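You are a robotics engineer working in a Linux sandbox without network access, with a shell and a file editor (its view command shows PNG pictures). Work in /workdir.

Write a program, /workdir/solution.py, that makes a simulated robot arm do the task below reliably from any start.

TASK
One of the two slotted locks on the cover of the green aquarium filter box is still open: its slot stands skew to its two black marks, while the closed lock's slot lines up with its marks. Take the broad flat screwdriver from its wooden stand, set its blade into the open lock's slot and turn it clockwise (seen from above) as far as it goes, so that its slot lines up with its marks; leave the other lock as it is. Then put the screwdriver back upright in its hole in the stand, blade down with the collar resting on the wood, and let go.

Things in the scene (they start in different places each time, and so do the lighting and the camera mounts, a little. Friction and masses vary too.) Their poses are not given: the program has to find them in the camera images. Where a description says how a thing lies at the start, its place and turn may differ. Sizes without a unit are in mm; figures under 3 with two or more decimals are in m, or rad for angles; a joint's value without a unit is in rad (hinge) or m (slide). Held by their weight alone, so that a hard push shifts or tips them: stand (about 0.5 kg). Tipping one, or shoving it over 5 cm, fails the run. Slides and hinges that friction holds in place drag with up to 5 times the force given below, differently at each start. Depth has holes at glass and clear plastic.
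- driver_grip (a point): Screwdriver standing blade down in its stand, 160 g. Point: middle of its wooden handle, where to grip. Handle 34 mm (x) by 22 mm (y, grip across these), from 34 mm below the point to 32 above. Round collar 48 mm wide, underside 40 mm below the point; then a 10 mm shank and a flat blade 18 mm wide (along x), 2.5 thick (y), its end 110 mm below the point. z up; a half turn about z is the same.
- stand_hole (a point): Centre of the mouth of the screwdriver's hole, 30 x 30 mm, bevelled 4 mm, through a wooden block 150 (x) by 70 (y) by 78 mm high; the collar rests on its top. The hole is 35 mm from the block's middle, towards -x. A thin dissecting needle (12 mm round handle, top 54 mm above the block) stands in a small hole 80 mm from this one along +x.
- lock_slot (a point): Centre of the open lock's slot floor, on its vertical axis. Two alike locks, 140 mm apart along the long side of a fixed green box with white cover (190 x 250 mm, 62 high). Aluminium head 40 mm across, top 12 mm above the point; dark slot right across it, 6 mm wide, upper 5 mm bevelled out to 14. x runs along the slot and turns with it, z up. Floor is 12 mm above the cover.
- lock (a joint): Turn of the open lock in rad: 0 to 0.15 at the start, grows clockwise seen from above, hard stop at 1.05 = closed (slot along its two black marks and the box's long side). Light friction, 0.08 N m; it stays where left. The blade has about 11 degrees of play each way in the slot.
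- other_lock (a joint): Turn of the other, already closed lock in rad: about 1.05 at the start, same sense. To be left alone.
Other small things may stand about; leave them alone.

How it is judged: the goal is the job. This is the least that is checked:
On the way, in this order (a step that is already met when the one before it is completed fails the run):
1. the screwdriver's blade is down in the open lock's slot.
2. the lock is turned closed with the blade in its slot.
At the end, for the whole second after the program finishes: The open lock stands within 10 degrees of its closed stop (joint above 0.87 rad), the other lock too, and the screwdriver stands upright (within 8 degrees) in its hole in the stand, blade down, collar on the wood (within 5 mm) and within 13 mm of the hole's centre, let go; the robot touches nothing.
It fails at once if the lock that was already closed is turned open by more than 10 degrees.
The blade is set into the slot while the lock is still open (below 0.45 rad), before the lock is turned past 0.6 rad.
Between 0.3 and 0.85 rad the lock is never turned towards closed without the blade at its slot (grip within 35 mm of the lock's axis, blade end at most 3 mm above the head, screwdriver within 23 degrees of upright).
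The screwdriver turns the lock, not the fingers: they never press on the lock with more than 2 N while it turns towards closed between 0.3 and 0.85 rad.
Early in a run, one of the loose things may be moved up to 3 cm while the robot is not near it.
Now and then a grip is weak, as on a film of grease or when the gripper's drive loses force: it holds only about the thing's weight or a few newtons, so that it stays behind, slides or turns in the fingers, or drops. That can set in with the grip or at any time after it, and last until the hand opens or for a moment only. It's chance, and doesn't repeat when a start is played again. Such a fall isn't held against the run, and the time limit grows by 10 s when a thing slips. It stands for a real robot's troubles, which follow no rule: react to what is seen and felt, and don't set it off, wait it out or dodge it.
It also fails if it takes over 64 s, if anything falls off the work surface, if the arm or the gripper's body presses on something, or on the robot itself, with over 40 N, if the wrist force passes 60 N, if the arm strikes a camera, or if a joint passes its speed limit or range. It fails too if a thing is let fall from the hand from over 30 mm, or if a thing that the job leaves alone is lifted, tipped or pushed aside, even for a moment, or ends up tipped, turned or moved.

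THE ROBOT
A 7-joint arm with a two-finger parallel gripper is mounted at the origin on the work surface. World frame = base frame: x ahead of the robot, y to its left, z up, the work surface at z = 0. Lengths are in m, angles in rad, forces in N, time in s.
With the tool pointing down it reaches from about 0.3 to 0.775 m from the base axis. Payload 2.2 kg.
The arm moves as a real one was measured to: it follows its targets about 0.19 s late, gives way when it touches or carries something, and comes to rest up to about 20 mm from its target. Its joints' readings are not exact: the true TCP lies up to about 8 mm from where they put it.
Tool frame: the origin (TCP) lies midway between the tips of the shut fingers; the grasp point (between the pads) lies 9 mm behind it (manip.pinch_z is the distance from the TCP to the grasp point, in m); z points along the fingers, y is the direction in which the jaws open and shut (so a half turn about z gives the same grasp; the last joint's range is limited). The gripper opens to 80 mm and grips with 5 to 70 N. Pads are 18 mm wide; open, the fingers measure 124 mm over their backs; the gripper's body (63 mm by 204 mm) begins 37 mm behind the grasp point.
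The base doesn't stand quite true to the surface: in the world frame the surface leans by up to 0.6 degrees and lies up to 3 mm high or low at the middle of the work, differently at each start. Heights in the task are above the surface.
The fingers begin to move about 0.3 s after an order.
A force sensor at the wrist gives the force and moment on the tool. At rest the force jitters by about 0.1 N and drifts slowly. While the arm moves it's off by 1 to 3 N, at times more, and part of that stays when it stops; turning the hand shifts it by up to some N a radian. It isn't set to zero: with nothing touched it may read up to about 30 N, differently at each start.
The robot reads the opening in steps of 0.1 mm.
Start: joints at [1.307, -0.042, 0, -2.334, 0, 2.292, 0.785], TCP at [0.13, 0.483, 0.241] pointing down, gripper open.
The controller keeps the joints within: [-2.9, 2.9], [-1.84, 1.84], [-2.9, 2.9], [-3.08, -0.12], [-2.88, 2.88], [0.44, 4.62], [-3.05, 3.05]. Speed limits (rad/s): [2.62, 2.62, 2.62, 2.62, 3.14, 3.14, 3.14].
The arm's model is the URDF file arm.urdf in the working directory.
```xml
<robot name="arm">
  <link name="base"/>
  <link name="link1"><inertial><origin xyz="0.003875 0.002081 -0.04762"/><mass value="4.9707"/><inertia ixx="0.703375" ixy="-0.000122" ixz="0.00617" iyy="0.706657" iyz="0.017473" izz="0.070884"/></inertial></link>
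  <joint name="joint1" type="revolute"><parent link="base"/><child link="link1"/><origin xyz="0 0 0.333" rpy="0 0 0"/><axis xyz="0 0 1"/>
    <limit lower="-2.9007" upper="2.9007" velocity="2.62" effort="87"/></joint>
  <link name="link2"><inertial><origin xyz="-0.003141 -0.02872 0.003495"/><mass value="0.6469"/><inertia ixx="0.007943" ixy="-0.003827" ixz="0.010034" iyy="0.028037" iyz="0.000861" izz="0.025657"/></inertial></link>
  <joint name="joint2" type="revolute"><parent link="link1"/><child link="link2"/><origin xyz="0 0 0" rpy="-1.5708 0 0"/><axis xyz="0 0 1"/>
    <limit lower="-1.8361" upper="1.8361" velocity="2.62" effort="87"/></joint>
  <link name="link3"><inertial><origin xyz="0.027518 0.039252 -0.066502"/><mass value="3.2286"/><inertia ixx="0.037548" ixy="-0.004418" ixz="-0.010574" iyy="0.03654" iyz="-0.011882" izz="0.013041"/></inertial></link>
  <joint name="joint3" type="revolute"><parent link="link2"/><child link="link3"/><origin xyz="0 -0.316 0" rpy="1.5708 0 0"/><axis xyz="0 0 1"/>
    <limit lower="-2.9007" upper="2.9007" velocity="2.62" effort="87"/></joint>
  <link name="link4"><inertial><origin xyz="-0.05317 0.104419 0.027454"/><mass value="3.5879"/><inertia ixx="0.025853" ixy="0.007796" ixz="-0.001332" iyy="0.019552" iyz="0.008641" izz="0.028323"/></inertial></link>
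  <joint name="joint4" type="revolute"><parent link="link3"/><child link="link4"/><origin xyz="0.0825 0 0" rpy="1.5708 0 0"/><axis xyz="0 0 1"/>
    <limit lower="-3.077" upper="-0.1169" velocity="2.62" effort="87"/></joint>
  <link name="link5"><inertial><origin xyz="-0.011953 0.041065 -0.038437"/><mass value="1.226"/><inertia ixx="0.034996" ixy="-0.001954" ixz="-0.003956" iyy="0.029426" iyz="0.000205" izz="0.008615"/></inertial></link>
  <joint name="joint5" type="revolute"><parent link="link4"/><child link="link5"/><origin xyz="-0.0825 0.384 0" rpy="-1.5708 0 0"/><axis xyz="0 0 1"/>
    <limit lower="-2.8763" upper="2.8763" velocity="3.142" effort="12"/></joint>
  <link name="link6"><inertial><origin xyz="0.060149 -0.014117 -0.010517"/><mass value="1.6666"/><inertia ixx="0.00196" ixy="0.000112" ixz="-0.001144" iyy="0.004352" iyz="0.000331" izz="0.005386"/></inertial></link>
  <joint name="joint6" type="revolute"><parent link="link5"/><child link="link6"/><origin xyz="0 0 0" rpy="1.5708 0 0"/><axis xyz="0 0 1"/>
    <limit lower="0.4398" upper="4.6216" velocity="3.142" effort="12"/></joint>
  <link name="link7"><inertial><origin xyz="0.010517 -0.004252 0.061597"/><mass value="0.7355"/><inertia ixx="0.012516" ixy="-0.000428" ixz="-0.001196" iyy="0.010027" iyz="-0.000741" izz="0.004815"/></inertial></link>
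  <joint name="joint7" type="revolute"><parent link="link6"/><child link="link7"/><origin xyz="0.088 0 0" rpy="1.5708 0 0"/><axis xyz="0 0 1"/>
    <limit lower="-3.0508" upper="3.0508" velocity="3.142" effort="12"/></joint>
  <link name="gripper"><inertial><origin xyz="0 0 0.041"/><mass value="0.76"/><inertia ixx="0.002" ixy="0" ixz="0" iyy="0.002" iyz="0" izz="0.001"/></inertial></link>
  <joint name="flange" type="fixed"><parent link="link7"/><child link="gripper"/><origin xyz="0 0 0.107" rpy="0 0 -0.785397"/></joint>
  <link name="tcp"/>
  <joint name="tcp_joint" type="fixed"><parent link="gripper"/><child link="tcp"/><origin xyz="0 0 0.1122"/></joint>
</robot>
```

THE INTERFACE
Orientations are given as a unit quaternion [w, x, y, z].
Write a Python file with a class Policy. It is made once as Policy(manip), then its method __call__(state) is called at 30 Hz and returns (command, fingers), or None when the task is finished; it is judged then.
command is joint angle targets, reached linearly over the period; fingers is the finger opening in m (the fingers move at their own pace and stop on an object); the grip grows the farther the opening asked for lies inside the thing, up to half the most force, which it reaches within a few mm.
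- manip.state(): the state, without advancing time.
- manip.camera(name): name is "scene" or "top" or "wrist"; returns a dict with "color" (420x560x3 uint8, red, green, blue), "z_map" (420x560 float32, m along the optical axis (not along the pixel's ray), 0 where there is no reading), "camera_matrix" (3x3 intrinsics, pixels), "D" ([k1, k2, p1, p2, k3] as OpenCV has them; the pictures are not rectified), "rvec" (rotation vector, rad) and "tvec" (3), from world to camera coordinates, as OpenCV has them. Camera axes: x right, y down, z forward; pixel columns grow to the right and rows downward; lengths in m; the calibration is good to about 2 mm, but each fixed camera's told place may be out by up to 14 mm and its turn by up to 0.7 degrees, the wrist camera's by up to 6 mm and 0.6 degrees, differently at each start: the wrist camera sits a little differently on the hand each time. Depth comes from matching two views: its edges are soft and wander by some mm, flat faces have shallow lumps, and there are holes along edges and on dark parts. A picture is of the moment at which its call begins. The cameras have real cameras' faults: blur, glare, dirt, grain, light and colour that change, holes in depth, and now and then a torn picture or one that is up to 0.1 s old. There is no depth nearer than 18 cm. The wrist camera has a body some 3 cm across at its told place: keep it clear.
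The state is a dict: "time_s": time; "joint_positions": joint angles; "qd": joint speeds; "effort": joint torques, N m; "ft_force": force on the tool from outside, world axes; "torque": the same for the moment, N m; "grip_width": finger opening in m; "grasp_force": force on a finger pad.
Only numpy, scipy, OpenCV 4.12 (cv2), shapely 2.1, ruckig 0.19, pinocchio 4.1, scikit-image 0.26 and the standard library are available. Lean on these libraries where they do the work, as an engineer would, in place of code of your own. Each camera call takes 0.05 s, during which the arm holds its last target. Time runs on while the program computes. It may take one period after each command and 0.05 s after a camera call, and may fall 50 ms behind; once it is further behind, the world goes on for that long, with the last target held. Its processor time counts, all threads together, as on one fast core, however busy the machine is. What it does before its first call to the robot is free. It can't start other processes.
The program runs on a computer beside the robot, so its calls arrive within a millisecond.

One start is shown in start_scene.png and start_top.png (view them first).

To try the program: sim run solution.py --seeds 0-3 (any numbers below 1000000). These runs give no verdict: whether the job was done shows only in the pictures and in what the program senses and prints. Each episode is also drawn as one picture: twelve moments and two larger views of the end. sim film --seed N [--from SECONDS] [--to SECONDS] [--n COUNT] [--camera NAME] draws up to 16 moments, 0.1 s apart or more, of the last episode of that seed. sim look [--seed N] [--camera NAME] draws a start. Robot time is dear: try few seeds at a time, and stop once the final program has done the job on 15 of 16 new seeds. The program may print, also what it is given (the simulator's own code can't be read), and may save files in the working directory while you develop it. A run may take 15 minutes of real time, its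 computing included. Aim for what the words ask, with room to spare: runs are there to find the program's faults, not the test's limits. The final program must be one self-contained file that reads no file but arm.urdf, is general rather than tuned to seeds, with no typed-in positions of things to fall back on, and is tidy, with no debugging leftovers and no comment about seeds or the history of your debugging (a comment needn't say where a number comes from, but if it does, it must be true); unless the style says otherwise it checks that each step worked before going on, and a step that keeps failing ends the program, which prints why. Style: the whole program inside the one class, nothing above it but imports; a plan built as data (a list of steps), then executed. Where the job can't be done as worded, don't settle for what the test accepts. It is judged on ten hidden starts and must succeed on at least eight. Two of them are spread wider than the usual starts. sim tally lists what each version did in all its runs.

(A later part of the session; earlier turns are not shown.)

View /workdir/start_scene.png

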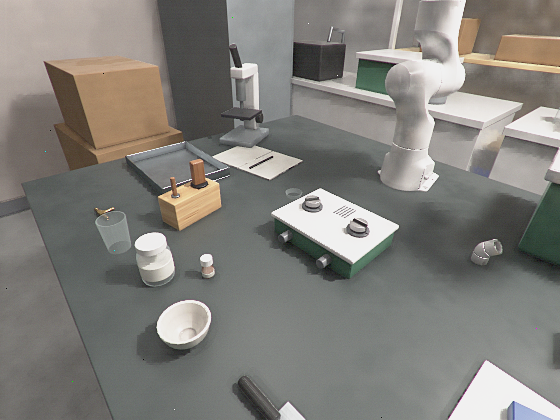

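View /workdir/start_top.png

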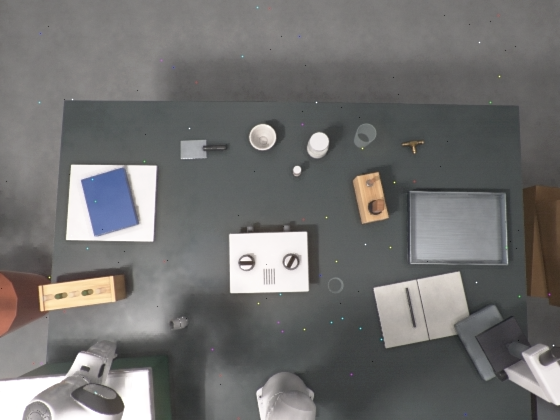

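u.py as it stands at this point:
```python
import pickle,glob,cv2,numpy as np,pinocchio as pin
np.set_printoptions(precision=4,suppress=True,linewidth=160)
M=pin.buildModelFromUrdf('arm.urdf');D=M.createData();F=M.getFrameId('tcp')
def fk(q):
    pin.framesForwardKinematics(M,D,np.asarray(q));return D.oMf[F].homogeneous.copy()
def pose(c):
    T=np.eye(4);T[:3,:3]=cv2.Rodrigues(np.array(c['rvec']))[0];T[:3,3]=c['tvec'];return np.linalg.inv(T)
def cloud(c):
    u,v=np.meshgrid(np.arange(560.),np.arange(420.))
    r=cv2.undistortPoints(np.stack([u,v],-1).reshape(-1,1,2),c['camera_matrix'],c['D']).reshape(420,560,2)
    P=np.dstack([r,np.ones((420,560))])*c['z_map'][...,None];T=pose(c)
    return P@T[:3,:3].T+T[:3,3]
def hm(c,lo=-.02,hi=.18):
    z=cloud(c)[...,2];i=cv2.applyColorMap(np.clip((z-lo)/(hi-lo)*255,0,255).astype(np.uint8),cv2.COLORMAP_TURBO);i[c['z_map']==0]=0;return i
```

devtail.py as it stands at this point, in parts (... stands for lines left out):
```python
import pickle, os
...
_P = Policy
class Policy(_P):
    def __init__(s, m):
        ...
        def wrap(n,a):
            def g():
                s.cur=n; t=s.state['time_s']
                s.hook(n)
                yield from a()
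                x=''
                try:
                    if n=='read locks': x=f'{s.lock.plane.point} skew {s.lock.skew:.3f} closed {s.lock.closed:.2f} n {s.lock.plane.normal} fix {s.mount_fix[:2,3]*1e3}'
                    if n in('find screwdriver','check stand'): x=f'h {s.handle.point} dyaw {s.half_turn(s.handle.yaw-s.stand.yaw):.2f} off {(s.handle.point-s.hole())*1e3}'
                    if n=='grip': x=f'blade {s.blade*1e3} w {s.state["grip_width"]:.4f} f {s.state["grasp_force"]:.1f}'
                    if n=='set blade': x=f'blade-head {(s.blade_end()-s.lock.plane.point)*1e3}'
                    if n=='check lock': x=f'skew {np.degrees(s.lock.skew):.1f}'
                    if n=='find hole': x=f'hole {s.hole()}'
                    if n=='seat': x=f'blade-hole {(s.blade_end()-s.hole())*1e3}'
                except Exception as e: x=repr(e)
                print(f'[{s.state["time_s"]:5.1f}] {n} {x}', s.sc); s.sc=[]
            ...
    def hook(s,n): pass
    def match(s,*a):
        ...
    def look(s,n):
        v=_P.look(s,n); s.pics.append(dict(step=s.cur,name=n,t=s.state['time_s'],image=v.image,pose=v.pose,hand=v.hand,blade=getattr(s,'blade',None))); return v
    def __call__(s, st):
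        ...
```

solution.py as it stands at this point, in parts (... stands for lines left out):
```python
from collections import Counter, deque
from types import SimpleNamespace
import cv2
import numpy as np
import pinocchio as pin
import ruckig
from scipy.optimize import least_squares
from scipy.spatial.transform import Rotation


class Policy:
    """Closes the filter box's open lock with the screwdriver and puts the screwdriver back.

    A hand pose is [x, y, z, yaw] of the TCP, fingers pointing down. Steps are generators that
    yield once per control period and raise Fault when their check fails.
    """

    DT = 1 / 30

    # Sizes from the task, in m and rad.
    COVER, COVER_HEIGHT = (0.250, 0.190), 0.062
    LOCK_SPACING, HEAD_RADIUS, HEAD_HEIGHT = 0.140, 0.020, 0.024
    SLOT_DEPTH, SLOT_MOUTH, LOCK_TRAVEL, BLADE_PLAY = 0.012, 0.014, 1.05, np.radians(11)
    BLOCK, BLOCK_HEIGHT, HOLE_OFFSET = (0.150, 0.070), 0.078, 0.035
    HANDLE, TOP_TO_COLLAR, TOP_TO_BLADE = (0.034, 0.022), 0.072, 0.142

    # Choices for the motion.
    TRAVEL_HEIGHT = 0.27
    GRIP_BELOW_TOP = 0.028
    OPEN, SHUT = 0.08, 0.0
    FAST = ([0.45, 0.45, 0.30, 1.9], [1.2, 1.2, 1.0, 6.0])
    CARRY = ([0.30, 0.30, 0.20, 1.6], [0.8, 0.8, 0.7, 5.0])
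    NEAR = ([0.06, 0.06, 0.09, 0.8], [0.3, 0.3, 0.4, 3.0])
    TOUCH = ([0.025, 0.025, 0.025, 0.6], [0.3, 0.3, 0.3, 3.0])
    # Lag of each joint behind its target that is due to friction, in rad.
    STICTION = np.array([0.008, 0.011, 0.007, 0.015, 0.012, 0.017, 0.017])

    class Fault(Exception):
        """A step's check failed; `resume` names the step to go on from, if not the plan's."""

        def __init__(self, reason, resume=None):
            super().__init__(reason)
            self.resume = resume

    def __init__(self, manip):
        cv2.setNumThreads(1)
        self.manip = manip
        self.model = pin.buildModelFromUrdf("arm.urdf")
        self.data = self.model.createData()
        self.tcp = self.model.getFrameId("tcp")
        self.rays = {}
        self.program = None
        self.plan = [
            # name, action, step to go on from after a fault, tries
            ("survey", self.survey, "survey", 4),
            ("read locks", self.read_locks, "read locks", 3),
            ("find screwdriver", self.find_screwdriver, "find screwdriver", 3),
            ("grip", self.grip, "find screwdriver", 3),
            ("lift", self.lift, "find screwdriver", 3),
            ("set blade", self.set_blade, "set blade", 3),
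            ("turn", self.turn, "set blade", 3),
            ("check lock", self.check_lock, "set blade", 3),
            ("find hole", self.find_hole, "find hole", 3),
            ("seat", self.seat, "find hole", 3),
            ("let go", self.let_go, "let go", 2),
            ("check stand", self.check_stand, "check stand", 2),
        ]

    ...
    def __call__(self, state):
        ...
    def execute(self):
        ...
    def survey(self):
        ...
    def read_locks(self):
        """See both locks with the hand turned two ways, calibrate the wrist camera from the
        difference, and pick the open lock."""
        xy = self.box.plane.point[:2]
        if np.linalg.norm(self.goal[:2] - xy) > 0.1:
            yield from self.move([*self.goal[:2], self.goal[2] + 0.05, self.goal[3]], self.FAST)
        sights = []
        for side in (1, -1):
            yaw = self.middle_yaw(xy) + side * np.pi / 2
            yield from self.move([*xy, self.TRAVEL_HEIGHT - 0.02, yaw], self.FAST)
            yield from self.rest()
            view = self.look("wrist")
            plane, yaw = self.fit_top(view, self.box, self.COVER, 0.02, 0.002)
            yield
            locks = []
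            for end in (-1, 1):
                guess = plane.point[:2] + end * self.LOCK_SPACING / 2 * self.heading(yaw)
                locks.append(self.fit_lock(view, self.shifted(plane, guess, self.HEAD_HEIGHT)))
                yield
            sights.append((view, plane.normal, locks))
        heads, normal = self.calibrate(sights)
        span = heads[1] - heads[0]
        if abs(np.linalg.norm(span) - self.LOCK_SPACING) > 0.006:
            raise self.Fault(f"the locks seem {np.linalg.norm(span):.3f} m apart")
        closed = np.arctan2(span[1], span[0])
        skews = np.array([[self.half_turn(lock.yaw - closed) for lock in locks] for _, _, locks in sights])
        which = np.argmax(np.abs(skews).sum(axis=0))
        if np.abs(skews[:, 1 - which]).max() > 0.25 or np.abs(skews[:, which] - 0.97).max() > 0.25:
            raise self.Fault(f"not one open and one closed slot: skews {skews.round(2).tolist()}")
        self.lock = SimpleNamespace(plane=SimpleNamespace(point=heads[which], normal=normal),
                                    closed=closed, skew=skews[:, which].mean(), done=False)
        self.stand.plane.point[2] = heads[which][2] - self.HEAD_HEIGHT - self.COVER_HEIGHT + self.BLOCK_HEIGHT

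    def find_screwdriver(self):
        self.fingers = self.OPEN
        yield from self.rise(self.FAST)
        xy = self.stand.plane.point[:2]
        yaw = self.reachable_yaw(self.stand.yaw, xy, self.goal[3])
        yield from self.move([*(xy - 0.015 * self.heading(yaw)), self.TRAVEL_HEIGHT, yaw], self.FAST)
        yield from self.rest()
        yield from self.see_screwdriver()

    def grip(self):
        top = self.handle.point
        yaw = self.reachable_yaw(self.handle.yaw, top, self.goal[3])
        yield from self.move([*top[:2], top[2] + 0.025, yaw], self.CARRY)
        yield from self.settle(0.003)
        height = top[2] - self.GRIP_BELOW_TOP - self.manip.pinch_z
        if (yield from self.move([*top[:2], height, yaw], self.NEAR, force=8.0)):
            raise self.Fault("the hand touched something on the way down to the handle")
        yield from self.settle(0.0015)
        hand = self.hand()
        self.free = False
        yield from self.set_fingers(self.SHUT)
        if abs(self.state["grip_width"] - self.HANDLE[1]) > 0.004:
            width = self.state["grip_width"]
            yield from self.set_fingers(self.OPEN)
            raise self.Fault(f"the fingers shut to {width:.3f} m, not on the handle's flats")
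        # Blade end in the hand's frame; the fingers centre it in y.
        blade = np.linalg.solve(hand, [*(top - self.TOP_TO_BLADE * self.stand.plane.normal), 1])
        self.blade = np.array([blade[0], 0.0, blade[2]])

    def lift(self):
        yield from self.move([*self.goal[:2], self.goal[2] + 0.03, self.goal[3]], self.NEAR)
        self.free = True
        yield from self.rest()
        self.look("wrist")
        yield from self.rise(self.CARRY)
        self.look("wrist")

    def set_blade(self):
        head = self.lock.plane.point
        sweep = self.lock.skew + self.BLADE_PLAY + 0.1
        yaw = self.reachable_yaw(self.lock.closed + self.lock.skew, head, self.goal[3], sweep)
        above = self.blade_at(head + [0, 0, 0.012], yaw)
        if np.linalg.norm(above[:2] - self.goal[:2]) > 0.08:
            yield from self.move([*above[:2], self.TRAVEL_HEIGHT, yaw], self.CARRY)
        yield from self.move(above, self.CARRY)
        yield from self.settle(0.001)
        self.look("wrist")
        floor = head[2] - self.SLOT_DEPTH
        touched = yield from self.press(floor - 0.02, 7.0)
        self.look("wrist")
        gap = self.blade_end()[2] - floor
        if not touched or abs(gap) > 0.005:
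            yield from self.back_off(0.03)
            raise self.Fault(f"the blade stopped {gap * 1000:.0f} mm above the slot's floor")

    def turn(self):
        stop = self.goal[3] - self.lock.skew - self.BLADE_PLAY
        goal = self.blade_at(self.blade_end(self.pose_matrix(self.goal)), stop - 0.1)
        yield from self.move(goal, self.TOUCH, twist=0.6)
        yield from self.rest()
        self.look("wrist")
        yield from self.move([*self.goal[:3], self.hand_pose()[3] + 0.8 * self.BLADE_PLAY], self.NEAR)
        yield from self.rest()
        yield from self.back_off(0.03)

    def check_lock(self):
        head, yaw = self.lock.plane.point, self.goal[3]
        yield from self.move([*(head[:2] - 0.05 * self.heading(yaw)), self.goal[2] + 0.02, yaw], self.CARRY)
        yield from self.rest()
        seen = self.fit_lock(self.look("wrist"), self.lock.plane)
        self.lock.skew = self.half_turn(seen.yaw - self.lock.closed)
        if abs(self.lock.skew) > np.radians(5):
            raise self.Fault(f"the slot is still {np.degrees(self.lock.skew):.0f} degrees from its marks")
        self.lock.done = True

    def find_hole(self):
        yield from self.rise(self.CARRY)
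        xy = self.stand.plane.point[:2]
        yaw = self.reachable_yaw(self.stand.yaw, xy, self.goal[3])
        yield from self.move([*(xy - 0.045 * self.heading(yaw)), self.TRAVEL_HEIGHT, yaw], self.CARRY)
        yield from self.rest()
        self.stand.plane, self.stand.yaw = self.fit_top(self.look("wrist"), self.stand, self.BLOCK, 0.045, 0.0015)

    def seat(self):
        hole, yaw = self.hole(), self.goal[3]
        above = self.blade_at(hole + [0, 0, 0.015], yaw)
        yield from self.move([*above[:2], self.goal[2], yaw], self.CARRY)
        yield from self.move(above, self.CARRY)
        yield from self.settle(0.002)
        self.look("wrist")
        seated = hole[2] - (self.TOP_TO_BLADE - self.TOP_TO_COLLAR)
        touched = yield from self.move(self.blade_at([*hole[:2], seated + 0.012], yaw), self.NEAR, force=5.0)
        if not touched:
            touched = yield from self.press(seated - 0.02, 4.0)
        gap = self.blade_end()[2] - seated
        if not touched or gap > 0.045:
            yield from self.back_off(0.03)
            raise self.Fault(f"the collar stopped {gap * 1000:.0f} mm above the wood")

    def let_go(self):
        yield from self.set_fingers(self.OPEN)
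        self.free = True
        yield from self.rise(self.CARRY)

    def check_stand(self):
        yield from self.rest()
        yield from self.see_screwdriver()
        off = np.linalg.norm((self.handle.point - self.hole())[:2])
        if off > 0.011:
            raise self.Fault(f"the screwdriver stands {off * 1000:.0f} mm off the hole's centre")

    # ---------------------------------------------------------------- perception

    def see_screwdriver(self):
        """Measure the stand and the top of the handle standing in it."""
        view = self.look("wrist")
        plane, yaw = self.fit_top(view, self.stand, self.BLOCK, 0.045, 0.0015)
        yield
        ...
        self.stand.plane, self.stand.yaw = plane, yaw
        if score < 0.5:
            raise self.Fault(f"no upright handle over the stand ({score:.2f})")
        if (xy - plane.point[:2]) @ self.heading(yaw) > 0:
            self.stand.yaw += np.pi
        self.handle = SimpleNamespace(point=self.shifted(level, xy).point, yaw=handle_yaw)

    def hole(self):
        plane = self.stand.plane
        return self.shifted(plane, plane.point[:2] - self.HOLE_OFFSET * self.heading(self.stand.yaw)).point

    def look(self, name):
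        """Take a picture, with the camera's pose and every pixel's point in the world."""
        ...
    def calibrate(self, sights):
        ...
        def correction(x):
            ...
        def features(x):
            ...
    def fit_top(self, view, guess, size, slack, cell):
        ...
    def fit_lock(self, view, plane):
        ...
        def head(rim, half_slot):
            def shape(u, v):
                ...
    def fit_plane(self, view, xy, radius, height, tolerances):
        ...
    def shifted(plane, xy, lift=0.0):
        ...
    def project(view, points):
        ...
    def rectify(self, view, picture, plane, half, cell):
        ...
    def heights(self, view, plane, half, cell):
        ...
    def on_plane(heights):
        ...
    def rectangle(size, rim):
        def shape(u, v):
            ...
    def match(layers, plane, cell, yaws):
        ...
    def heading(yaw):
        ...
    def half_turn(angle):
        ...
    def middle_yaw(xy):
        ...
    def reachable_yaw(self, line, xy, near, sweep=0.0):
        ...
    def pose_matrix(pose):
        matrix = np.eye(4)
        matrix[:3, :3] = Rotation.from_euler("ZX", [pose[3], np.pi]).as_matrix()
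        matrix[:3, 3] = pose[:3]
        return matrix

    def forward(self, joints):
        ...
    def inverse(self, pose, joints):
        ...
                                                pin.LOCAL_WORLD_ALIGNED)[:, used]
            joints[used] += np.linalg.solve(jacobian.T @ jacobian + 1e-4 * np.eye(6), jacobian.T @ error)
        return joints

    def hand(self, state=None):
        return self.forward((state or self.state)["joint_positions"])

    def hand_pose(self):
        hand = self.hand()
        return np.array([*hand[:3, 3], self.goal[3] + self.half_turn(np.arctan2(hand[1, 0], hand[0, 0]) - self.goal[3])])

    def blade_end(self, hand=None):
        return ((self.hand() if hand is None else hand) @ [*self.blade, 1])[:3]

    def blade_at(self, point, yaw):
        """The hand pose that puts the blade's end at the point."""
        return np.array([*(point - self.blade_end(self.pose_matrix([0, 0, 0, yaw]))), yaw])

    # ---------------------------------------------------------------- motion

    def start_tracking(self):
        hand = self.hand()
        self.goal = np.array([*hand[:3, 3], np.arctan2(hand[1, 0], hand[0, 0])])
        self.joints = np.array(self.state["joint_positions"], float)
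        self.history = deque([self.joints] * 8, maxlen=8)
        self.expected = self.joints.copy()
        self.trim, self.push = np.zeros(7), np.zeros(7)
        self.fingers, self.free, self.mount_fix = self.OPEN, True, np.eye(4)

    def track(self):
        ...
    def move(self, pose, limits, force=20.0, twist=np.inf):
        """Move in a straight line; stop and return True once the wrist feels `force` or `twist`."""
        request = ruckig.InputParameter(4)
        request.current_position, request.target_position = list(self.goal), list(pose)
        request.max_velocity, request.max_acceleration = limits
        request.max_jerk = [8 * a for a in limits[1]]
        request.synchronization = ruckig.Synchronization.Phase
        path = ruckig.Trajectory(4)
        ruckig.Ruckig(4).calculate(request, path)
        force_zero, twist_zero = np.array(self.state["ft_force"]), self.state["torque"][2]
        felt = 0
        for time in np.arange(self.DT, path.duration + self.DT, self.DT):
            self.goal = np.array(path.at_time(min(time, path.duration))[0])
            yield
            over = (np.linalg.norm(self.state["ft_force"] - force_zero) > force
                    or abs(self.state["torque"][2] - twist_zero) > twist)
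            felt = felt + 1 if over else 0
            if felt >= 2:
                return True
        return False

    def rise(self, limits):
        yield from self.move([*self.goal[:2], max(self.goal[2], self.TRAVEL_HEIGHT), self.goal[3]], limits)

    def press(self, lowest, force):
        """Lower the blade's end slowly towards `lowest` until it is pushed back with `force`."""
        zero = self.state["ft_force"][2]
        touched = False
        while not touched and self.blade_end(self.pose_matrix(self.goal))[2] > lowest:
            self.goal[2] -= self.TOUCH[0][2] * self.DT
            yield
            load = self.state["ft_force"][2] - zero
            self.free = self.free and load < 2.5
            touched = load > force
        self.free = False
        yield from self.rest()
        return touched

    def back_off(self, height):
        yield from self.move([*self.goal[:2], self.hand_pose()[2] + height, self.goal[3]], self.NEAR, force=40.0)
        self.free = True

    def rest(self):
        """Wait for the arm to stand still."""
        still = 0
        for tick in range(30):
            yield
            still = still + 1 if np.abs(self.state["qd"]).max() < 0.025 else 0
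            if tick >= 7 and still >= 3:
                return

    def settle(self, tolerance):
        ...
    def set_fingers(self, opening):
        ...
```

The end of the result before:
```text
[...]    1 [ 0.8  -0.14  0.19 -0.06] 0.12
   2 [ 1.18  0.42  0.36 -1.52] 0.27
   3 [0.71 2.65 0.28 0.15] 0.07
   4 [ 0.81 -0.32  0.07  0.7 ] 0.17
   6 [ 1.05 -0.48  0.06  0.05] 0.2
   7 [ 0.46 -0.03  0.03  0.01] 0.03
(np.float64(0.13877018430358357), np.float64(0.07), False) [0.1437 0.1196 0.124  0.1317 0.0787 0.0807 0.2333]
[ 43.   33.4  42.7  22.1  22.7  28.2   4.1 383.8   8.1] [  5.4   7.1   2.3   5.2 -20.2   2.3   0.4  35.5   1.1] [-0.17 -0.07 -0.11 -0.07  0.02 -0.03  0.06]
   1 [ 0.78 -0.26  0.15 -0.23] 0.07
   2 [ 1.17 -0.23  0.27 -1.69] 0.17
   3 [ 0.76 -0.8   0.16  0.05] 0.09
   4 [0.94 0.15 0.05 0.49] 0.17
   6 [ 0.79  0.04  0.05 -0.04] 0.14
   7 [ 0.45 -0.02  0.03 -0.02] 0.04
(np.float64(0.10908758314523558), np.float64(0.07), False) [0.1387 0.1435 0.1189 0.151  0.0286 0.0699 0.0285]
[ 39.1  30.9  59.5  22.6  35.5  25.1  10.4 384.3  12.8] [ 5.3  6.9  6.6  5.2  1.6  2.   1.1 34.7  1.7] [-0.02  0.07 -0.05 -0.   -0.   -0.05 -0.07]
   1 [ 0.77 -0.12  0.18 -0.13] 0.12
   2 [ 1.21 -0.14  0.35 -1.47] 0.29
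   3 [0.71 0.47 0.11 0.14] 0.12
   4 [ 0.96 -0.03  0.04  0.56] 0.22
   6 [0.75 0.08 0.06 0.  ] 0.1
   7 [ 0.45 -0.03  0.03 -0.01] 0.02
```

```bash
cd /workdir; python3 - <<'E'
s=open('solution.py').read()
a=s.index("    # Lag of each joint");b=s.index("    class Fault")
s=s[:a]+'''    # The arm as fitted to its torque readings: springs and dampers at the joints and at the
    # flange pull it towards its targets, against dry friction.
    JOINT_SPRING, FLANGE_SPRING = np.diag([40, 30, 50, 25, 35, 25, 10]), np.diag([400] * 3 + [15] * 3)
    JOINT_DAMPER, FLANGE_DAMPER = np.diag([4, 6, 5, 5, 3, 2, 1]), np.diag([37] * 3 + [2] * 3)
    FRICTION = np.array([0.78, 1.15, 0.72, 0.95, 0.75, 0.75, 0.45])
    G = [0.8, 2.0, 1.0, 0.002, 0.0]

'''+s[b:]
s=s.replace('''self.tcp = self.model.getFrameId("tcp")''','''self.tcp, self.flange = self.model.getFrameId("tcp"), self.model.getFrameId("gripper")''')
a=s.index("        self.history = deque([self.joints] * 8");b=s.index("    def move(")
s=s[:a]+'''        self.history = deque([self.joints] * 5, maxlen=5)
        self.trim, self.push = np.zeros(7), np.zeros(7)
        self.fingers, self.free, self.mount_fix = self.OPEN, True, np.eye(4)

    def track(self):
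        """Joint targets that lead the goal pose by the torques the motion needs; while the hand
        is free of contact, a trim integrates away what error is left."""
        self.joints = self.inverse(self.goal, self.joints)
        self.history.append(self.joints)
        past = np.array(self.history)
        speed = (past[-1] - past[-2]) / self.DT
        acceleration = np.clip((past[-1] - 2 * past[-2] + past[-3]) / self.DT ** 2, -6, 6)
        jacobian = pin.computeFrameJacobian(self.model, self.data, self.joints, self.flange, pin.LOCAL_WORLD_ALIGNED)
        spring = self.JOINT_SPRING + jacobian.T @ self.FLANGE_SPRING @ jacobian
        damper = self.JOINT_DAMPER + jacobian.T @ self.FLANGE_DAMPER @ jacobian
        G = self.G
        error = (past[-5] - self.state["joint_positions"]) * self.free / (1 + (np.abs(speed).max() / 0.4) ** 2)
        self.trim = np.clip(self.trim + G[1] * spring @ error * self.DT, -4, 4)
        self.push = np.clip(self.push + (speed + G[2] * error) * self.DT / G[3], -1, 1)
        torque = (damper @ speed + pin.crba(self.model, self.data, self.joints) @ acceleration
                  + G[0] * self.FRICTION * self.push + self.trim)
        return np.clip(past[-2] + np.linalg.solve(spring, torque) + G[4] * error,
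                       self.model.lowerPositionLimit + 0.03, self.model.upperPositionLimit - 0.03)

'''+s[b:]
open('solution.py','w').write(s)
E
cat > plant.py <<'E'
import os; os.environ['OMP_NUM_THREADS']='1'; os.environ['OPENBLAS_NUM_THREADS']='1'
from u import *
import solution,sys
from multiprocessing import Pool
P=solution.Policy
def run(a):
    G,seed=a;rng=np.random.default_rng(seed);p=P(None);p.G=G
    f=P.FRICTION*rng.uniform(.75,1.25,7);arm=np.diag([.17,.3,.17,.06,.06,.05,.03]);off=np.array([-.15,-1.6,.1,.6,0,0,0])*rng.uniform(.7,1.3,7)
    q=np.array([1.307,-.042,0,-2.334,0,2.292,.785]);v=np.zeros(7);cm=[q.copy()]*5;lam=np.zeros(7);res=[];load=[0]
    def err():
        E=(p.hand()-p.pose_matrix(p.goal))@np.array([[0,0,0,1],[0,0,.1,1]]).T;return np.linalg.norm(E,axis=0).max()*1e3
    def w(n):
        for _ in range(n):yield
    def prog():
        s=np.array([rng.uniform(.42,.6),rng.uniform(-.25,-.1)]);b=np.array([rng.uniform(.42,.65),rng.uniform(0,.25)])
        yield from p.move([*b,.25,2.5],p.FAST);yield from w(10)
        yield from p.move([*s,.27,0.1],p.FAST);yield from w(10)
        for g,l in(([*s+.02,.18,0.2],p.CARRY),([*s+.02,.12,0.2],p.NEAR),([*s+.02,.27,0.2],p.CARRY),([*b,.27,-.5],p.CARRY),([*b,.205,-.5],p.CARRY),([*b+.003,.205,-.5],p.NEAR),([*b+.003,.185,-.5],p.TOUCH)):
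            yield from p.move(g,l)
            if g[2]==.27: load[0]=1.6;continue
            for n in(8,10,15):
                yield from w(n);res.append(err())
    g=None;t=0
    while 1:
        p.state=dict(joint_positions=q.copy(),qd=v.copy(),ft_force=np.zeros(3),torque=np.zeros(3),time_s=t,grip_width=.022);t+=1/30
        if g is None:p.start_tracking();g=prog()
        try:next(g)
        except StopIteration:return res
        cm.append(p.track())
        J=pin.computeFrameJacobian(M,D,q,p.flange,pin.LOCAL_WORLD_ALIGNED);K=P.JOINT_SPRING+J.T@P.FLANGE_SPRING@J;B=P.JOINT_DAMPER+J.T@P.FLANGE_DAMPER@J
        Mm=pin.crba(M,D,q)+arm;h=1/150;Ai=np.linalg.inv(Mm/h+B);cor=pin.rnea(M,D,q,v,np.zeros(7)).copy();cor-=pin.computeGeneralizedGravity(M,D,q)
        for k in range(5):
            c=cm[-4]+(cm[-3]-cm[-4])*(k+.5)/5
            v=Ai@(Mm@v/h+K@(c-q)-off-cor-J[2]*load[0]+lam)
            for it in range(4):
                for j in range(7):
                    n=min(max(lam[j]-v[j]/Ai[j,j],-f[j]),f[j]);v=v+Ai[j]*(n-lam[j]);lam[j]=n
            q=q+v*h
if __name__=='__main__':
  with Pool(4) as pool:
    for G in eval(sys.argv[1]):
        r=np.array(pool.map(run,[(G,s) for s in range(8)]));print(G,np.sqrt((r**2).mean(0)).round(1),r.mean().round(2))
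E
time python3 plant.py "[[0,2,0,.002,0],[.8,0,0,.002,0],[.8,1,0,.002,0],[.8,2,0,.002,0],[.8,2,1,.002,0],[.8,1,1,.002,0],[.8,1,3,.002,0],[.8,2,3,.002,0],[.6,2,3,.002,0],[.8,1.5,2,.001,0],[.8,1.5,2,.002,.3],[1,1.5,1,.002,0]]"
```

```text
[0, 2, 0, 0.002, 0] [3.5 3.3 2.3 2.9 2.6 1.7 2.9 3.1 2.9 1.8 1.6 1.5 2.  2.1 1.7] 2.21
[0.8, 0, 0, 0.002, 0] [5.3 5.3 5.3 5.  5.  5.  8.  8.  8.  8.1 8.1 8.1 7.6 7.6 7.6] 6.74
[0.8, 1, 0, 0.002, 0] [1.4 1.2 1.  0.4 0.4 0.4 1.7 1.4 1.1 1.4 1.  0.8 0.8 0.7 0.6] 0.87
[0.8, 2, 0, 0.002, 0] [1.2 1.3 1.3 1.7 1.7 1.6 1.2 1.  1.  1.6 1.3 0.9 0.6 0.5 0.5] 1.02
[0.8, 2, 1, 0.002, 0] [1.1 1.  0.7 0.6 0.6 0.6 1.2 1.  0.8 1.5 1.1 0.7 0.6 0.6 0.6] 0.75
[0.8, 1, 1, 0.002, 0] [1.3 1.2 1.  0.4 0.4 0.4 1.7 1.4 0.8 1.5 1.  0.7 0.8 0.7 0.6] 0.82
[0.8, 1, 3, 0.002, 0] [1.3 1.1 0.9 0.4 0.3 0.3 1.7 1.2 0.7 1.5 1.  0.7 0.8 0.7 0.5] 0.77
[0.8, 2, 3, 0.002, 0] [0.9 0.8 0.3 0.5 0.5 0.4 1.1 0.7 0.5 1.3 1.  0.7 0.5 0.5 0.5] 0.6
[0.6, 2, 3, 0.002, 0] [1.6 1.5 0.8 1.1 1.  0.6 1.2 1.1 0.9 1.7 0.7 1.  1.  1.1 1. ] 0.97
[0.8, 1.5, 2, 0.001, 0] [1.1 0.9 0.5 0.5 0.5 0.5 1.3 0.8 0.4 1.3 0.9 0.7 0.7 0.5 0.5] 0.63
[0.8, 1.5, 2, 0.002, 0.3] [1.  0.8 0.6 0.3 0.3 0.2 1.3 0.8 0.5 1.1 0.8 0.6 0.6 0.4 0.4] 0.59
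[1, 1.5, 1, 0.002, 0] [1.3 1.2 1.2 0.5 0.5 0.8 1.8 1.  1.3 1.5 1.2 1.3 0.6 0.6 0.8] 0.95

real	0m9.565s
user	0m31.151s
sys	0m0.212s
```

```bash
cd /workdir; python3 -c "
from u import *
r=[]
for f,idx in(('11679',(3,5,7)),('3017',(3,5,9,14))):
  log,pics=pickle.load(open(f'd/run_{f}.pkl','rb'))
  for i in idx:
    c=pics[i+2]['image'];z=c['z_map'];d=cv2.applyColorMap(np.clip((z-.17)/.15*255,0,255).astype(np.uint8),cv2.COLORMAP_TURBO);d[z==0]=0
    col=(255*(c['color'][...,::-1]/255)**.7).astype(np.uint8)
    r.append(np.vstack([cv2.resize(x[180:420,220:380],None,fx=2,fy=2,interpolation=cv2.INTER_CUBIC) for x in(col,d)]))
cv2.imwrite('m.png',np.hstack(r[:3]+r[4:]))
"
```

View /workdir/m.png

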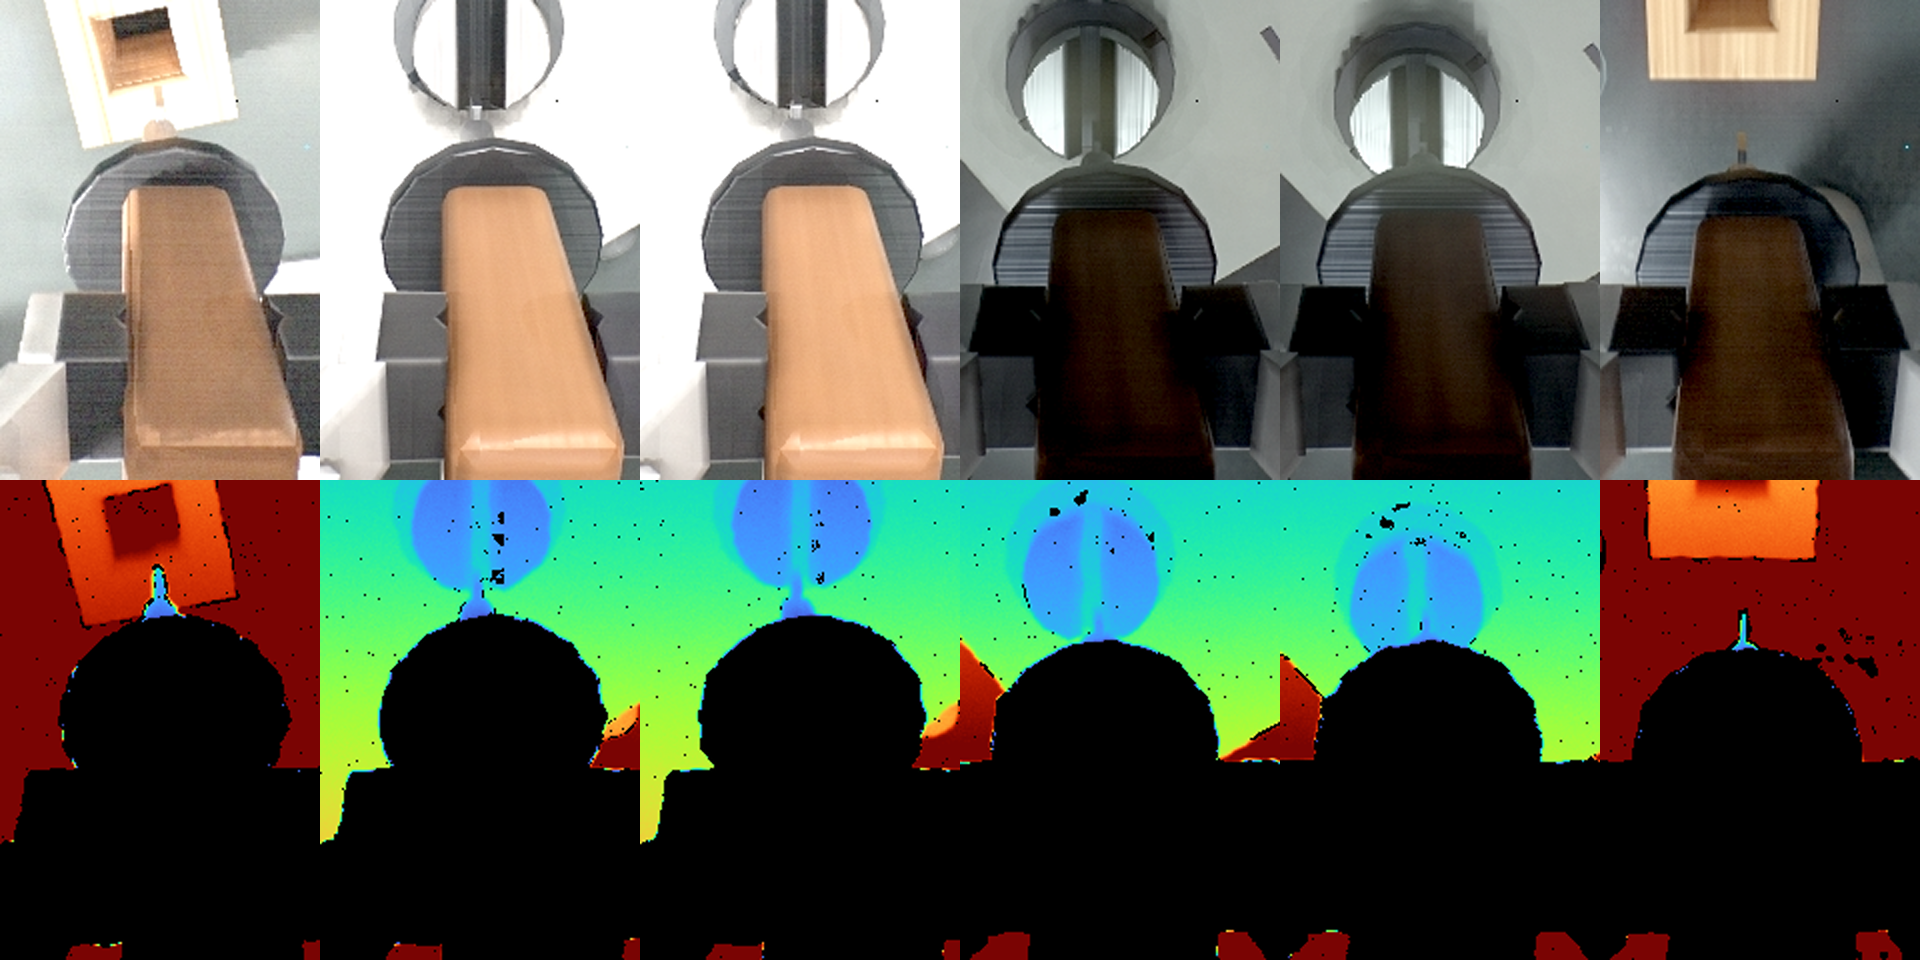

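```bash
cd /workdir; cat > inh.py <<'E'
from u import *
from scipy.optimize import least_squares
from scipy.spatial.transform import Rotation
import solution,time
from types import SimpleNamespace as NS
P=solution.Policy
def held(p):
    T=np.eye(4);T[:3,:3]=Rotation.from_rotvec([0,p[3],0]).as_matrix();T[:3,3]=T[:3,:3]@[p[0],p[1],-p[2]]-[0,0,.0088];return T
def est(pic,p0):
    c=pic['image'];mount=np.linalg.solve(pic['hand'],pic['pose']);z=c['z_map']
    u,v=np.meshgrid(np.arange(560.),np.arange(420.))
    rays=np.dstack([cv2.undistortPoints(np.stack([u,v],-1).reshape(-1,1,2),c['camera_matrix'],c['D']).reshape(420,560,2),np.ones((420,560))])@mount[:3,:3].T
    o=mount[:3,3];t=time.time()
    at=o[:2]+rays[...,:2]*(-o[2]/rays[...,2:])
    ahead=(at[...,0]>.014)&(abs(at[...,1])<.03)
    hole=cv2.morphologyEx((z==0).astype(np.uint8),cv2.MORPH_OPEN,np.ones((7,7),np.uint8))
    n,lab=cv2.connectedComponents(hole);k=np.linalg.norm(at,axis=2).argmin();body=(lab==lab.flat[k]).astype(np.uint8)
    edge=(body>cv2.erode(body,np.ones((3,3),np.uint8)))&ahead
    E=rays[edge]
    pts=o+rays*z[...,None]
    near=(z>0)&(pts[...,2]<.142-p0[2]+.02)&(abs(pts[...,1])<.008)&(abs(pts[...,0])<.05)
    B=pts[near];R=rays[near]
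    tip=R[np.argsort(R[:,0]/R[:,2])[-2]] if len(R)>8 else None
    def res(p):
        Ti=np.linalg.inv(held(p));oo=Ti[:3,:3]@o+Ti[:3,3];e=E@Ti[:3,:3].T
        r=np.min([np.linalg.norm(oo[:2]+e[:,:2]*(h-oo[2])/e[:,2:],axis=1) for h in(.066,.072)],axis=0)-.024
        out=[r/.001/2,(p-p0)/[.003,.003,.02,.2]]
        if tip is not None:
            d=Ti[:3,:3]@tip;out.append(np.tile([(oo[0]+d[0]*(.142-oo[2])/d[2]-.009)/.002],8))
        return np.concatenate(out)
    f=least_squares(res,p0,loss='cauchy',f_scale=.5,x_scale=[.001,.001,.001,.01])
    b=(held(f.x)@[0,0,.142,1])[:3]
    print(pic['step'],'%.1f'%pic['t'],(f.x[:3]*1e3).round(1),'%.1f deg'%np.degrees(f.x[3]),'blade',(b*1e3).round(1),len(E),len(B),np.median(B,0).round(4) if len(B) else '', 'inl',(abs(f.fun[:len(E)])<.5).mean().round(2),'%.3f'%(time.time()-t))
if __name__=='__main__':
  for f in('11679','3017'):
    log,pics=pickle.load(open(f'd/run_{f}.pkl','rb'))
    for p in pics[4:]:
        est(p,np.array([-.002 if f=='11679' else .002,0,.142-.0088-p['blade'][2],0]))
    print(p['blade'])
E
python3 inh.py
```

```text
lift 16.9 [ 34.4 -13.8 165.3] -9.8 deg blade [ 37.9 -13.8 -25.9] 849 193 [-0.0045 -0.0003  0.0855] inl 1.0 0.072
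lift 18.0 [-8.8  0.5 22.7] -0.5 deg blade [ -9.8   0.5 110.4] 238 183 [-0.0042  0.0003  0.093 ] inl 0.97 0.034
set blade 22.1 [-14.4  -2.5  25.4] 0.0 deg blade [-14.4  -2.5 107.9] 183 1823 [ 0.0057 -0.0001  0.1131] inl 1.0 0.036
set blade 23.1 [-6.8 -0.3 24.3] -5.2 deg blade [-17.3  -0.3 107.9] 215 2873 [ 0.0217 -0.0002  0.1057] inl 1.0 0.033
set blade 25.9 [-15.2   0.2  23.9] 3.1 deg blade [ -8.7   0.2 110. ] 202 1650 [ 0.0018 -0.0005  0.112 ] inl 1.0 0.037
set blade 27.0 [-11.6  -0.2  24.5] 1.5 deg blade [ -8.5  -0.2 109. ] 212 2950 [ 0.021  -0.0001  0.1054] inl 1.0 0.037
set blade 29.8 [-13.7  -0.8  23.7] 0.4 deg blade [-12.8  -0.8 109.6] 201 1856 [ 0.0026 -0.0002  0.1088] inl 1.0 0.038
set blade 30.9 [-12.   -0.4  24.5] -0.1 deg blade [-12.3  -0.4 108.7] 206 3024 [ 0.0185 -0.      0.1075] inl 1.0 0.036
[0.0077 0.     0.0978]
lift 15.8 [ 37.2  -0.3 160.6] -7.1 deg blade [ 39.2  -0.3 -22.6] 913 429 [-0.0001 -0.0008  0.0953] inl 1.0 0.050
lift 16.9 [-11.1  -0.2  17.4] 3.5 deg blade [ -3.4  -0.2 116.2] 255 238 [ 0.0012 -0.0004  0.0925] inl 0.94 0.038
set blade 20.9 [-11.3   0.3  24.4] 5.0 deg blade [ -1.1   0.3 109.4] 227 1365 [0.0052 0.0003 0.1195] inl 0.98 0.037
set blade 22.4 [-11.1  -0.4  30.4] -4.7 deg blade [-20.3  -0.4 101.5] 180 3244 [0.0157 0.0002 0.1056] inl 0.99 0.041
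turn 25.3 [-7.3  1.3 29.5] -9.8 deg blade [-26.4   1.3 100.8] 181 3115 [ 0.0134 -0.0002  0.1125] inl 1.0 0.038
check lock 28.7 [-15.2   1.9  30.8] -4.6 deg blade [-24.    1.9 100.9] 141 107 [-0.0186  0.0023  0.0898] inl 0.99 0.042
set blade 31.4 [-15.2  -0.3  27. ] -1.7 deg blade [-18.6  -0.3 105.7] 176 1453 [-0.0067 -0.0005  0.1165] inl 1.0 0.040
set blade 33.2 [-10.8   0.5  29.8] -5.8 deg blade [-22.1   0.5 101.7] 176 3224 [ 0.0118 -0.0001  0.1117] inl 0.99 0.045
turn 35.9 [-14.8   1.3  24.7] -2.1 deg blade [-19.1   1.3 107.8] 179 3028 [0.0146 0.0004 0.1121] inl 1.0 0.040
check lock 39.4 [-14.6   2.2  29.6] -4.1 deg blade [-22.5   2.2 102.3] 160 94 [-0.0183  0.0027  0.0918] inl 0.99 0.042
find hole 42.3 [-10.6   0.3  28.6] -5.6 deg blade [-21.7   0.3 103.1] 182 98 [-0.0152  0.0011  0.0917] inl 0.98 0.037
seat 45.0 [-11.2   0.4  32.1] -3.3 deg blade [-17.6   0.4 100.3] 181 2099 [-0.0023 -0.      0.1102] inl 0.99 0.043
find hole 48.6 [-13.1   0.   29. ] -7.3 deg blade [-27.3   0.  101.7] 161 74 [-0.0222  0.001   0.0983] inl 0.97 0.037
seat 51.2 [-12.2   1.1  30.6] -5.8 deg blade [-23.5   1.1 100.8] 169 2184 [-0.002   0.0001  0.1084] inl 0.97 0.040
find hole 54.9 [  5.5  -0.  177.8] -51.2 deg blade [ 31.3  -0.  -26.9] 154 40 [-0.0252  0.0016  0.1027] inl 1.0 0.064
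seat 57.5 [-13.1   0.4  26.5] -8.7 deg blade [-30.3   0.4 103.4] 157 2192 [-0.0022 -0.      0.1081] inl 1.0 0.050
[0.0029 0.     0.1037]
```

```bash
cd /workdir; python3 - <<'E'
s=open('solution.py').read()
def rep(a,b,n=1):
    global s
    assert s.count(a)>=1,a
    s=s.replace(a,b)
def between(a,b,new):
    global s
    i=s.index(a);j=s.index(b,i);s=s[:i]+new+s[j:]
rep("    G = [0.8, 2.0, 1.0, 0.002, 0.0]\n","")
rep("        G = self.G\n","")
rep("G[1] *","1.5 *");rep("G[2] *","2.0 *");rep("G[3]","0.002");rep("G[0] *","0.8 *");rep("G[4] *","0.3 *")
rep("A hand pose is [x, y, z, yaw] of the TCP, fingers pointing down. Steps","A hand pose is [x, y, z, yaw, pitch] of the TCP, fingers down at pitch 0. Steps")
rep("    HANDLE, TOP_TO_COLLAR, TOP_TO_BLADE = (0.034, 0.022), 0.072, 0.142\n","    HANDLE, TOP_TO_COLLAR, TOP_TO_BLADE = (0.034, 0.022), 0.072, 0.142\n    COLLAR_RADIUS, COLLAR_THICKNESS, BLADE_WIDTH = 0.024, 0.006, 0.018\n")
between("    FAST =","    # The arm as fitted",'''    # Speed and acceleration limits, each as (across, up and down, turning).
    FAST = ((0.45, 0.30, 1.9), (1.0, 1.0, 5.0))
    CARRY = ((0.35, 0.20, 1.6), (0.8, 0.7, 4.0))
    NEAR = ((0.06, 0.09, 0.8), (0.3, 0.4, 3.0))
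    TOUCH = ((0.02, 0.02, 0.7), (0.3, 0.3, 3.0))

''')
between("    def find_screwdriver(self):","    # ---------------------------------------------------------------- perception",'''    def find_screwdriver(self):
        self.fingers, self.held = self.OPEN, None
        yield from self.rise(self.FAST)
        xy = self.stand.plane.point[:2]
        yaw = self.reachable_yaw(self.stand.yaw, xy, self.goal[3])
        yield from self.move([*(xy - 0.015 * self.heading(yaw)), self.TRAVEL_HEIGHT, yaw, 0], self.FAST)
        yield from self.rest()
        yield from self.see_screwdriver()

    def grip(self):
        top = self.handle.point
        yaw = self.reachable_yaw(self.handle.yaw, top, self.goal[3])
        yield from self.move([*top[:2], top[2] + 0.025, yaw, 0], self.CARRY)
        yield from self.settle(0.003)
        height = top[2] - self.GRIP_BELOW_TOP - self.manip.pinch_z
        if (yield from self.move([*top[:2], height, yaw, 0], self.NEAR, force=8.0)):
            raise self.Fault("the hand touched something on the way down to the handle")
        yield from self.settle(0.0015)
        self.free = False
        yield from self.set_fingers(self.SHUT)
        if abs(self.state["grip_width"] - self.HANDLE[1]) > 0.004:
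            width = self.state["grip_width"]
            yield from self.set_fingers(self.OPEN)
            raise self.Fault(f"the fingers shut to {width:.3f} m, not on the handle's flats")
        hand = self.hand()
        x, _, z, _ = np.linalg.solve(hand, [*top, 1])
        self.held = np.array([x, 0.0, -z - self.manip.pinch_z, -hand[:3, 0] @ self.stand.plane.normal])

    def lift(self):
        yield from self.move(self.raised(0.03), self.NEAR)
        self.free = True
        yield from self.rise(self.CARRY)
        yield from self.rest()
        yield from self.see_grip()

    def set_blade(self):
        head = self.lock.plane.point
        sweep = self.lock.skew + self.BLADE_PLAY + 0.1
        yaw = self.reachable_yaw(self.lock.closed + self.lock.skew, head, self.goal[3], sweep)
        yield from self.move(self.blade_at(head + [0, 0, 0.07], yaw), self.CARRY)
        yield from self.rest()
        yield from self.see_grip()
        yield from self.move(self.blade_at(head + [0, 0, 0.008], yaw), self.CARRY)
        yield from self.settle(0.001)
        self.look("wrist")
        floor = head[2] - self.SLOT_DEPTH
        touched = yield from self.press(floor - 0.02, 6.0)
        self.look("wrist")
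        gap = self.blade_end()[2] - floor
        if not touched or abs(gap) > 0.005:
            yield from self.back_off(0.03)
            raise self.Fault(f"the blade stopped {gap * 1000:.0f} mm above the slot's floor")

    def turn(self):
        stop = self.goal[3] - self.lock.skew - self.BLADE_PLAY
        end = self.blade_end(self.pose_matrix(self.goal))
        yield from self.move(self.blade_at(end, stop - 0.1), self.TOUCH, twist=0.6)
        yield from self.rest()
        self.look("wrist")
        yield from self.move(self.blade_at(end, self.hand_yaw() + 0.8 * self.BLADE_PLAY), self.NEAR)
        yield from self.rest()
        yield from self.back_off(0.03)

    def check_lock(self):
        head, yaw = self.lock.plane.point, self.goal[3]
        yield from self.move(self.blade_at(head + [*(-0.04 * self.heading(yaw)), 0.06], yaw), self.CARRY)
        yield from self.rest()
        seen = self.fit_lock(self.look("wrist"), self.lock.plane)
        self.lock.skew = self.half_turn(seen.yaw - self.lock.closed)
        if abs(self.lock.skew) > np.radians(5):
            raise self.Fault(f"the slot is still {np.degrees(self.lock.skew):.0f} degrees from its marks")
        self.lock.done = True

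    def find_hole(self):
        yield from self.rise(self.CARRY)
        xy = self.stand.plane.point[:2]
        yaw = self.reachable_yaw(self.stand.yaw, xy, self.goal[3])
        yield from self.move([*(xy - 0.045 * self.heading(yaw)), self.TRAVEL_HEIGHT, yaw, 0], self.CARRY)
        yield from self.rest()
        self.stand.plane, self.stand.yaw = self.fit_top(self.look("wrist"), self.stand, self.BLOCK, 0.045, 0.0015)
        yield from self.see_grip()

    def seat(self):
        hole, yaw = self.hole(), self.goal[3]
        above = self.blade_at(hole + [0, 0, 0.015], yaw)
        yield from self.move([*above[:2], self.goal[2], *above[3:]], self.CARRY)
        yield from self.move(above, self.CARRY)
        yield from self.settle(0.002)
        self.look("wrist")
        seated = hole[2] - (self.TOP_TO_BLADE - self.TOP_TO_COLLAR)
        touched = yield from self.move(self.blade_at([*hole[:2], seated + 0.012], yaw), self.NEAR, force=5.0)
        if not touched:
            touched = yield from self.press(seated - 0.02, 4.0)
        gap = self.blade_end()[2] - seated
        if not touched or gap > 0.045:
            yield from self.back_off(0.03)
            raise self.Fault(f"the collar stopped {gap * 1000:.0f} mm above the wood")

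    def let_go(self):
        self.held = None
        yield from self.set_fingers(self.OPEN)
        self.free = True
        yield from self.rise(self.CARRY)

    def check_stand(self):
        yield from self.rest()
        yield from self.see_screwdriver()
        off = np.linalg.norm((self.handle.point - self.hole())[:2])
        if off > 0.011:
            raise self.Fault(f"the screwdriver stands {off * 1000:.0f} mm off the hole's centre")

''')
rep("    def hole(self):",'''    def see_grip(self):
        self.look("wrist")
        yield

    def hole(self):''')
rep("self.move([*self.goal[:2], self.goal[2] + 0.05, self.goal[3]], self.FAST)","self.move(self.raised(0.05), self.FAST)")
rep("self.TRAVEL_HEIGHT - 0.02, yaw]","self.TRAVEL_HEIGHT - 0.02, yaw, 0]")
rep('Rotation.from_euler("ZX", [pose[3], np.pi])','Rotation.from_euler("ZYX", [pose[3], pose[4], np.pi])')
between("    def hand_pose(self):","    # ---------------------------------------------------------------- motion",'''    def hand_yaw(self):
        jaws = self.hand()[:, 1]
        return self.goal[3] + self.half_turn(np.arctan2(jaws[0], -jaws[1]) - self.goal[3])

    def raised(self, height):
        return self.goal + [0, 0, height, 0, 0]

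    def held_matrix(self, held):
        """The screwdriver in the hand's frame, from [x, y, top above the pads, pivot about y]. Its
        own frame has the origin on the handle's top and z towards the blade."""
        matrix = np.eye(4)
        matrix[:3, :3] = Rotation.from_rotvec([0, held[3], 0]).as_matrix()
        matrix[:3, 3] = matrix[:3, :3] @ [held[0], held[1], -held[2]] - [0, 0, self.manip.pinch_z]
        return matrix

    def blade_end(self, hand=None):
        hand = self.hand() if hand is None else hand
        return (hand @ self.held_matrix(self.held) @ [0, 0, self.TOP_TO_BLADE, 1])[:3]

    def blade_at(self, point, yaw):
        """The hand pose that holds the screwdriver upright with the blade's end at the point."""
        pose = np.array([0, 0, 0, yaw, self.held[3]])
        pose[:3] = point - self.blade_end(self.pose_matrix(pose))
        return pose

''')
rep("np.arctan2(hand[1, 0], hand[0, 0])])\n        self.joints","np.arctan2(hand[1, 0], hand[0, 0]), 0])\n        self.joints")
rep("InputParameter(4)","InputParameter(5)");rep("Trajectory(4)","Trajectory(5)");rep("Ruckig(4)","Ruckig(5)")
rep('''request.max_velocity, request.max_acceleration = limits
        request.max_jerk = [8 * a for a in limits[1]]''','''speed, acceleration = np.array(limits)[:, [0, 0, 1, 2, 2]]
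        request.max_velocity, request.max_acceleration, request.max_jerk = speed, acceleration, 6 * acceleration''')
rep("self.move([*self.goal[:2], max(self.goal[2], self.TRAVEL_HEIGHT), self.goal[3]], limits)","self.move(self.raised(max(0, self.TRAVEL_HEIGHT - self.goal[2])), limits)")
rep("self.TOUCH[0][2] * self.DT","self.TOUCH[0][1] * self.DT")
rep("self.move([*self.goal[:2], self.hand_pose()[2] + height, self.goal[3]], self.NEAR","self.move(self.raised(self.hand()[2, 3] - self.goal[2] + height), self.NEAR")
rep("if tick >= 7 and still >= 3","if tick >= 4 and still >= 3")
open('solution.py','w').write(s)
s=open('devtail.py').read()
rep("blade {s.blade*1e3}","held {s.held*1e3}");rep("blade=getattr(s,'blade',None)","held=getattr(s,'held',None)")
open('devtail.py','w').write(s)
E
cat solution.py devtail.py > dev.py; sim run dev.py --seeds 0-2
```

```text
seed 0: ran (32.5 s)
  peaks (forces smoothed over 0.04 s; joint_speed as a share of its limit): {'wrist_N': 10.35, 'joint_speed': 0.77}
  printed:
    tag 11679
    [  0.1] survey  [0.85, 0.79]
    [  5.3] read locks [0.575  0.1408 0.0963] skew 0.961 closed 1.28 n [-0.0193  0.0012  0.9998] fix [ 2.1212 -2.279 ] [0.87, 0.74, 0.75, 0.86, 0.74, 0.68]
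    [  7.5] find screwdriver h [ 0.5267 -0.2601  0.1587] dyaw -0.20 off [ 1.6561  1.1263 72.0052] [0.74, 0.8]
    [ 10.7] grip held [-0.029   0.     28.3545 11.4898] w 0.0219 f 34.9 []
    [ 12.8] lift  []
    [ 17.6] set blade blade-head [  2.1453   0.3762 -11.5911] []
    [ 21.8] turn  []
    [ 22.7] check lock skew 1.3 [0.75]
    [ 25.2] find hole hole [ 0.5251 -0.2613  0.0864] [0.78]
    [ 28.6] seat blade-hole [  0.927   -0.5693 -69.6717] []
    [ 30.9] let go  []
    [ 31.2] check stand h [ 0.5257 -0.2639  0.1585] dyaw -0.01 off [ 0.4332 -2.6178 72.0344] [0.76, 0.81]
    Done: the lock is closed and the screwdriver is back in its stand.
seed 1: ran (33.07 s)
  peaks (forces smoothed over 0.04 s; joint_speed as a share of its limit): {'wrist_N': 4.79, 'joint_speed': 0.74}
  printed:
    tag 3017
    [  0.1] survey  [0.86, 0.78]
    [  5.4] read locks [0.6194 0.2162 0.0909] skew 0.958 closed 1.84 n [-0.0126  0.0057  0.9999] fix [1.3197 3.8021] [0.8, 0.64, 0.64, 0.76, 0.73, 0.72]
    [  7.5] find screwdriver h [ 0.4472 -0.1448  0.1557] dyaw 0.12 off [ 0.41   -0.2027 72.0062] [0.75, 0.8]
    [ 10.8] grip held [-0.1495  0.     28.4965 10.543 ] w 0.0219 f 34.9 []
    [ 12.8] lift  []
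    [ 18.1] set blade blade-head [  0.6068   0.4064 -11.3606] []
    [ 22.1] turn  []
    [ 23.0] check lock skew 1.3 [0.66]
    [ 25.7] find hole hole [ 0.4465 -0.1451  0.0836] [0.77]
    [ 29.2] seat blade-hole [  1.2976  -0.5489 -69.7905] []
    [ 31.5] let go  []
    [ 31.8] check stand h [ 0.4463 -0.1474  0.1556] dyaw 0.00 off [-0.2937 -2.1494 72.0304] [0.75, 0.8]
    Done: the lock is closed and the screwdriver is back in its stand.
seed 2: ran (33.1 s, 0.1 s of it while the program computed)
  peaks (forces smoothed over 0.04 s; joint_speed as a share of its limit): {'wrist_N': 10.41, 'joint_speed': 0.76}
  printed:
    tag 10075
    [  0.2] survey  [0.85, 0.75]
    [  5.3] read locks [0.5384 0.3332 0.0926] skew 0.916 closed 1.32 n [-0.0228 -0.007   0.9997] fix [ 3.5796 -0.9272] [0.86, 0.6, 0.73, 0.87, 0.64, 0.71]
    [  7.5] find screwdriver h [ 0.5106 -0.1355  0.1526] dyaw -0.08 off [ 1.0721  0.5826 72.0167] [0.75, 0.82]
    [ 10.8] grip held [-0.2358  0.     28.3907 16.4332] w 0.0219 f 34.9 []
    [ 12.9] lift  []
    [ 17.9] set blade blade-head [  0.81     0.3902 -12.0873] []
    [ 22.0] turn  []
    [ 22.9] check lock skew 0.8 [0.61]
    [ 25.7] find hole hole [ 0.5092 -0.1367  0.0806] [0.79]
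    [ 29.2] seat blade-hole [  1.1503  -0.4354 -69.8515] []
    [ 31.6] let go  []
    [ 31.8] check stand h [ 0.5103 -0.1398  0.1526] dyaw 0.00 off [ 1.1181 -3.2188 72.0477] [0.76, 0.8]
    Done: the lock is closed and the screwdriver is back in its stand.
seed 0 drawn, picture: /workdir/pics/film_11_0.png
seed 1 drawn, picture: /workdir/pics/film_11_1.png
seed 2 drawn, picture: /workdir/pics/film_11_2.png
3 run
```

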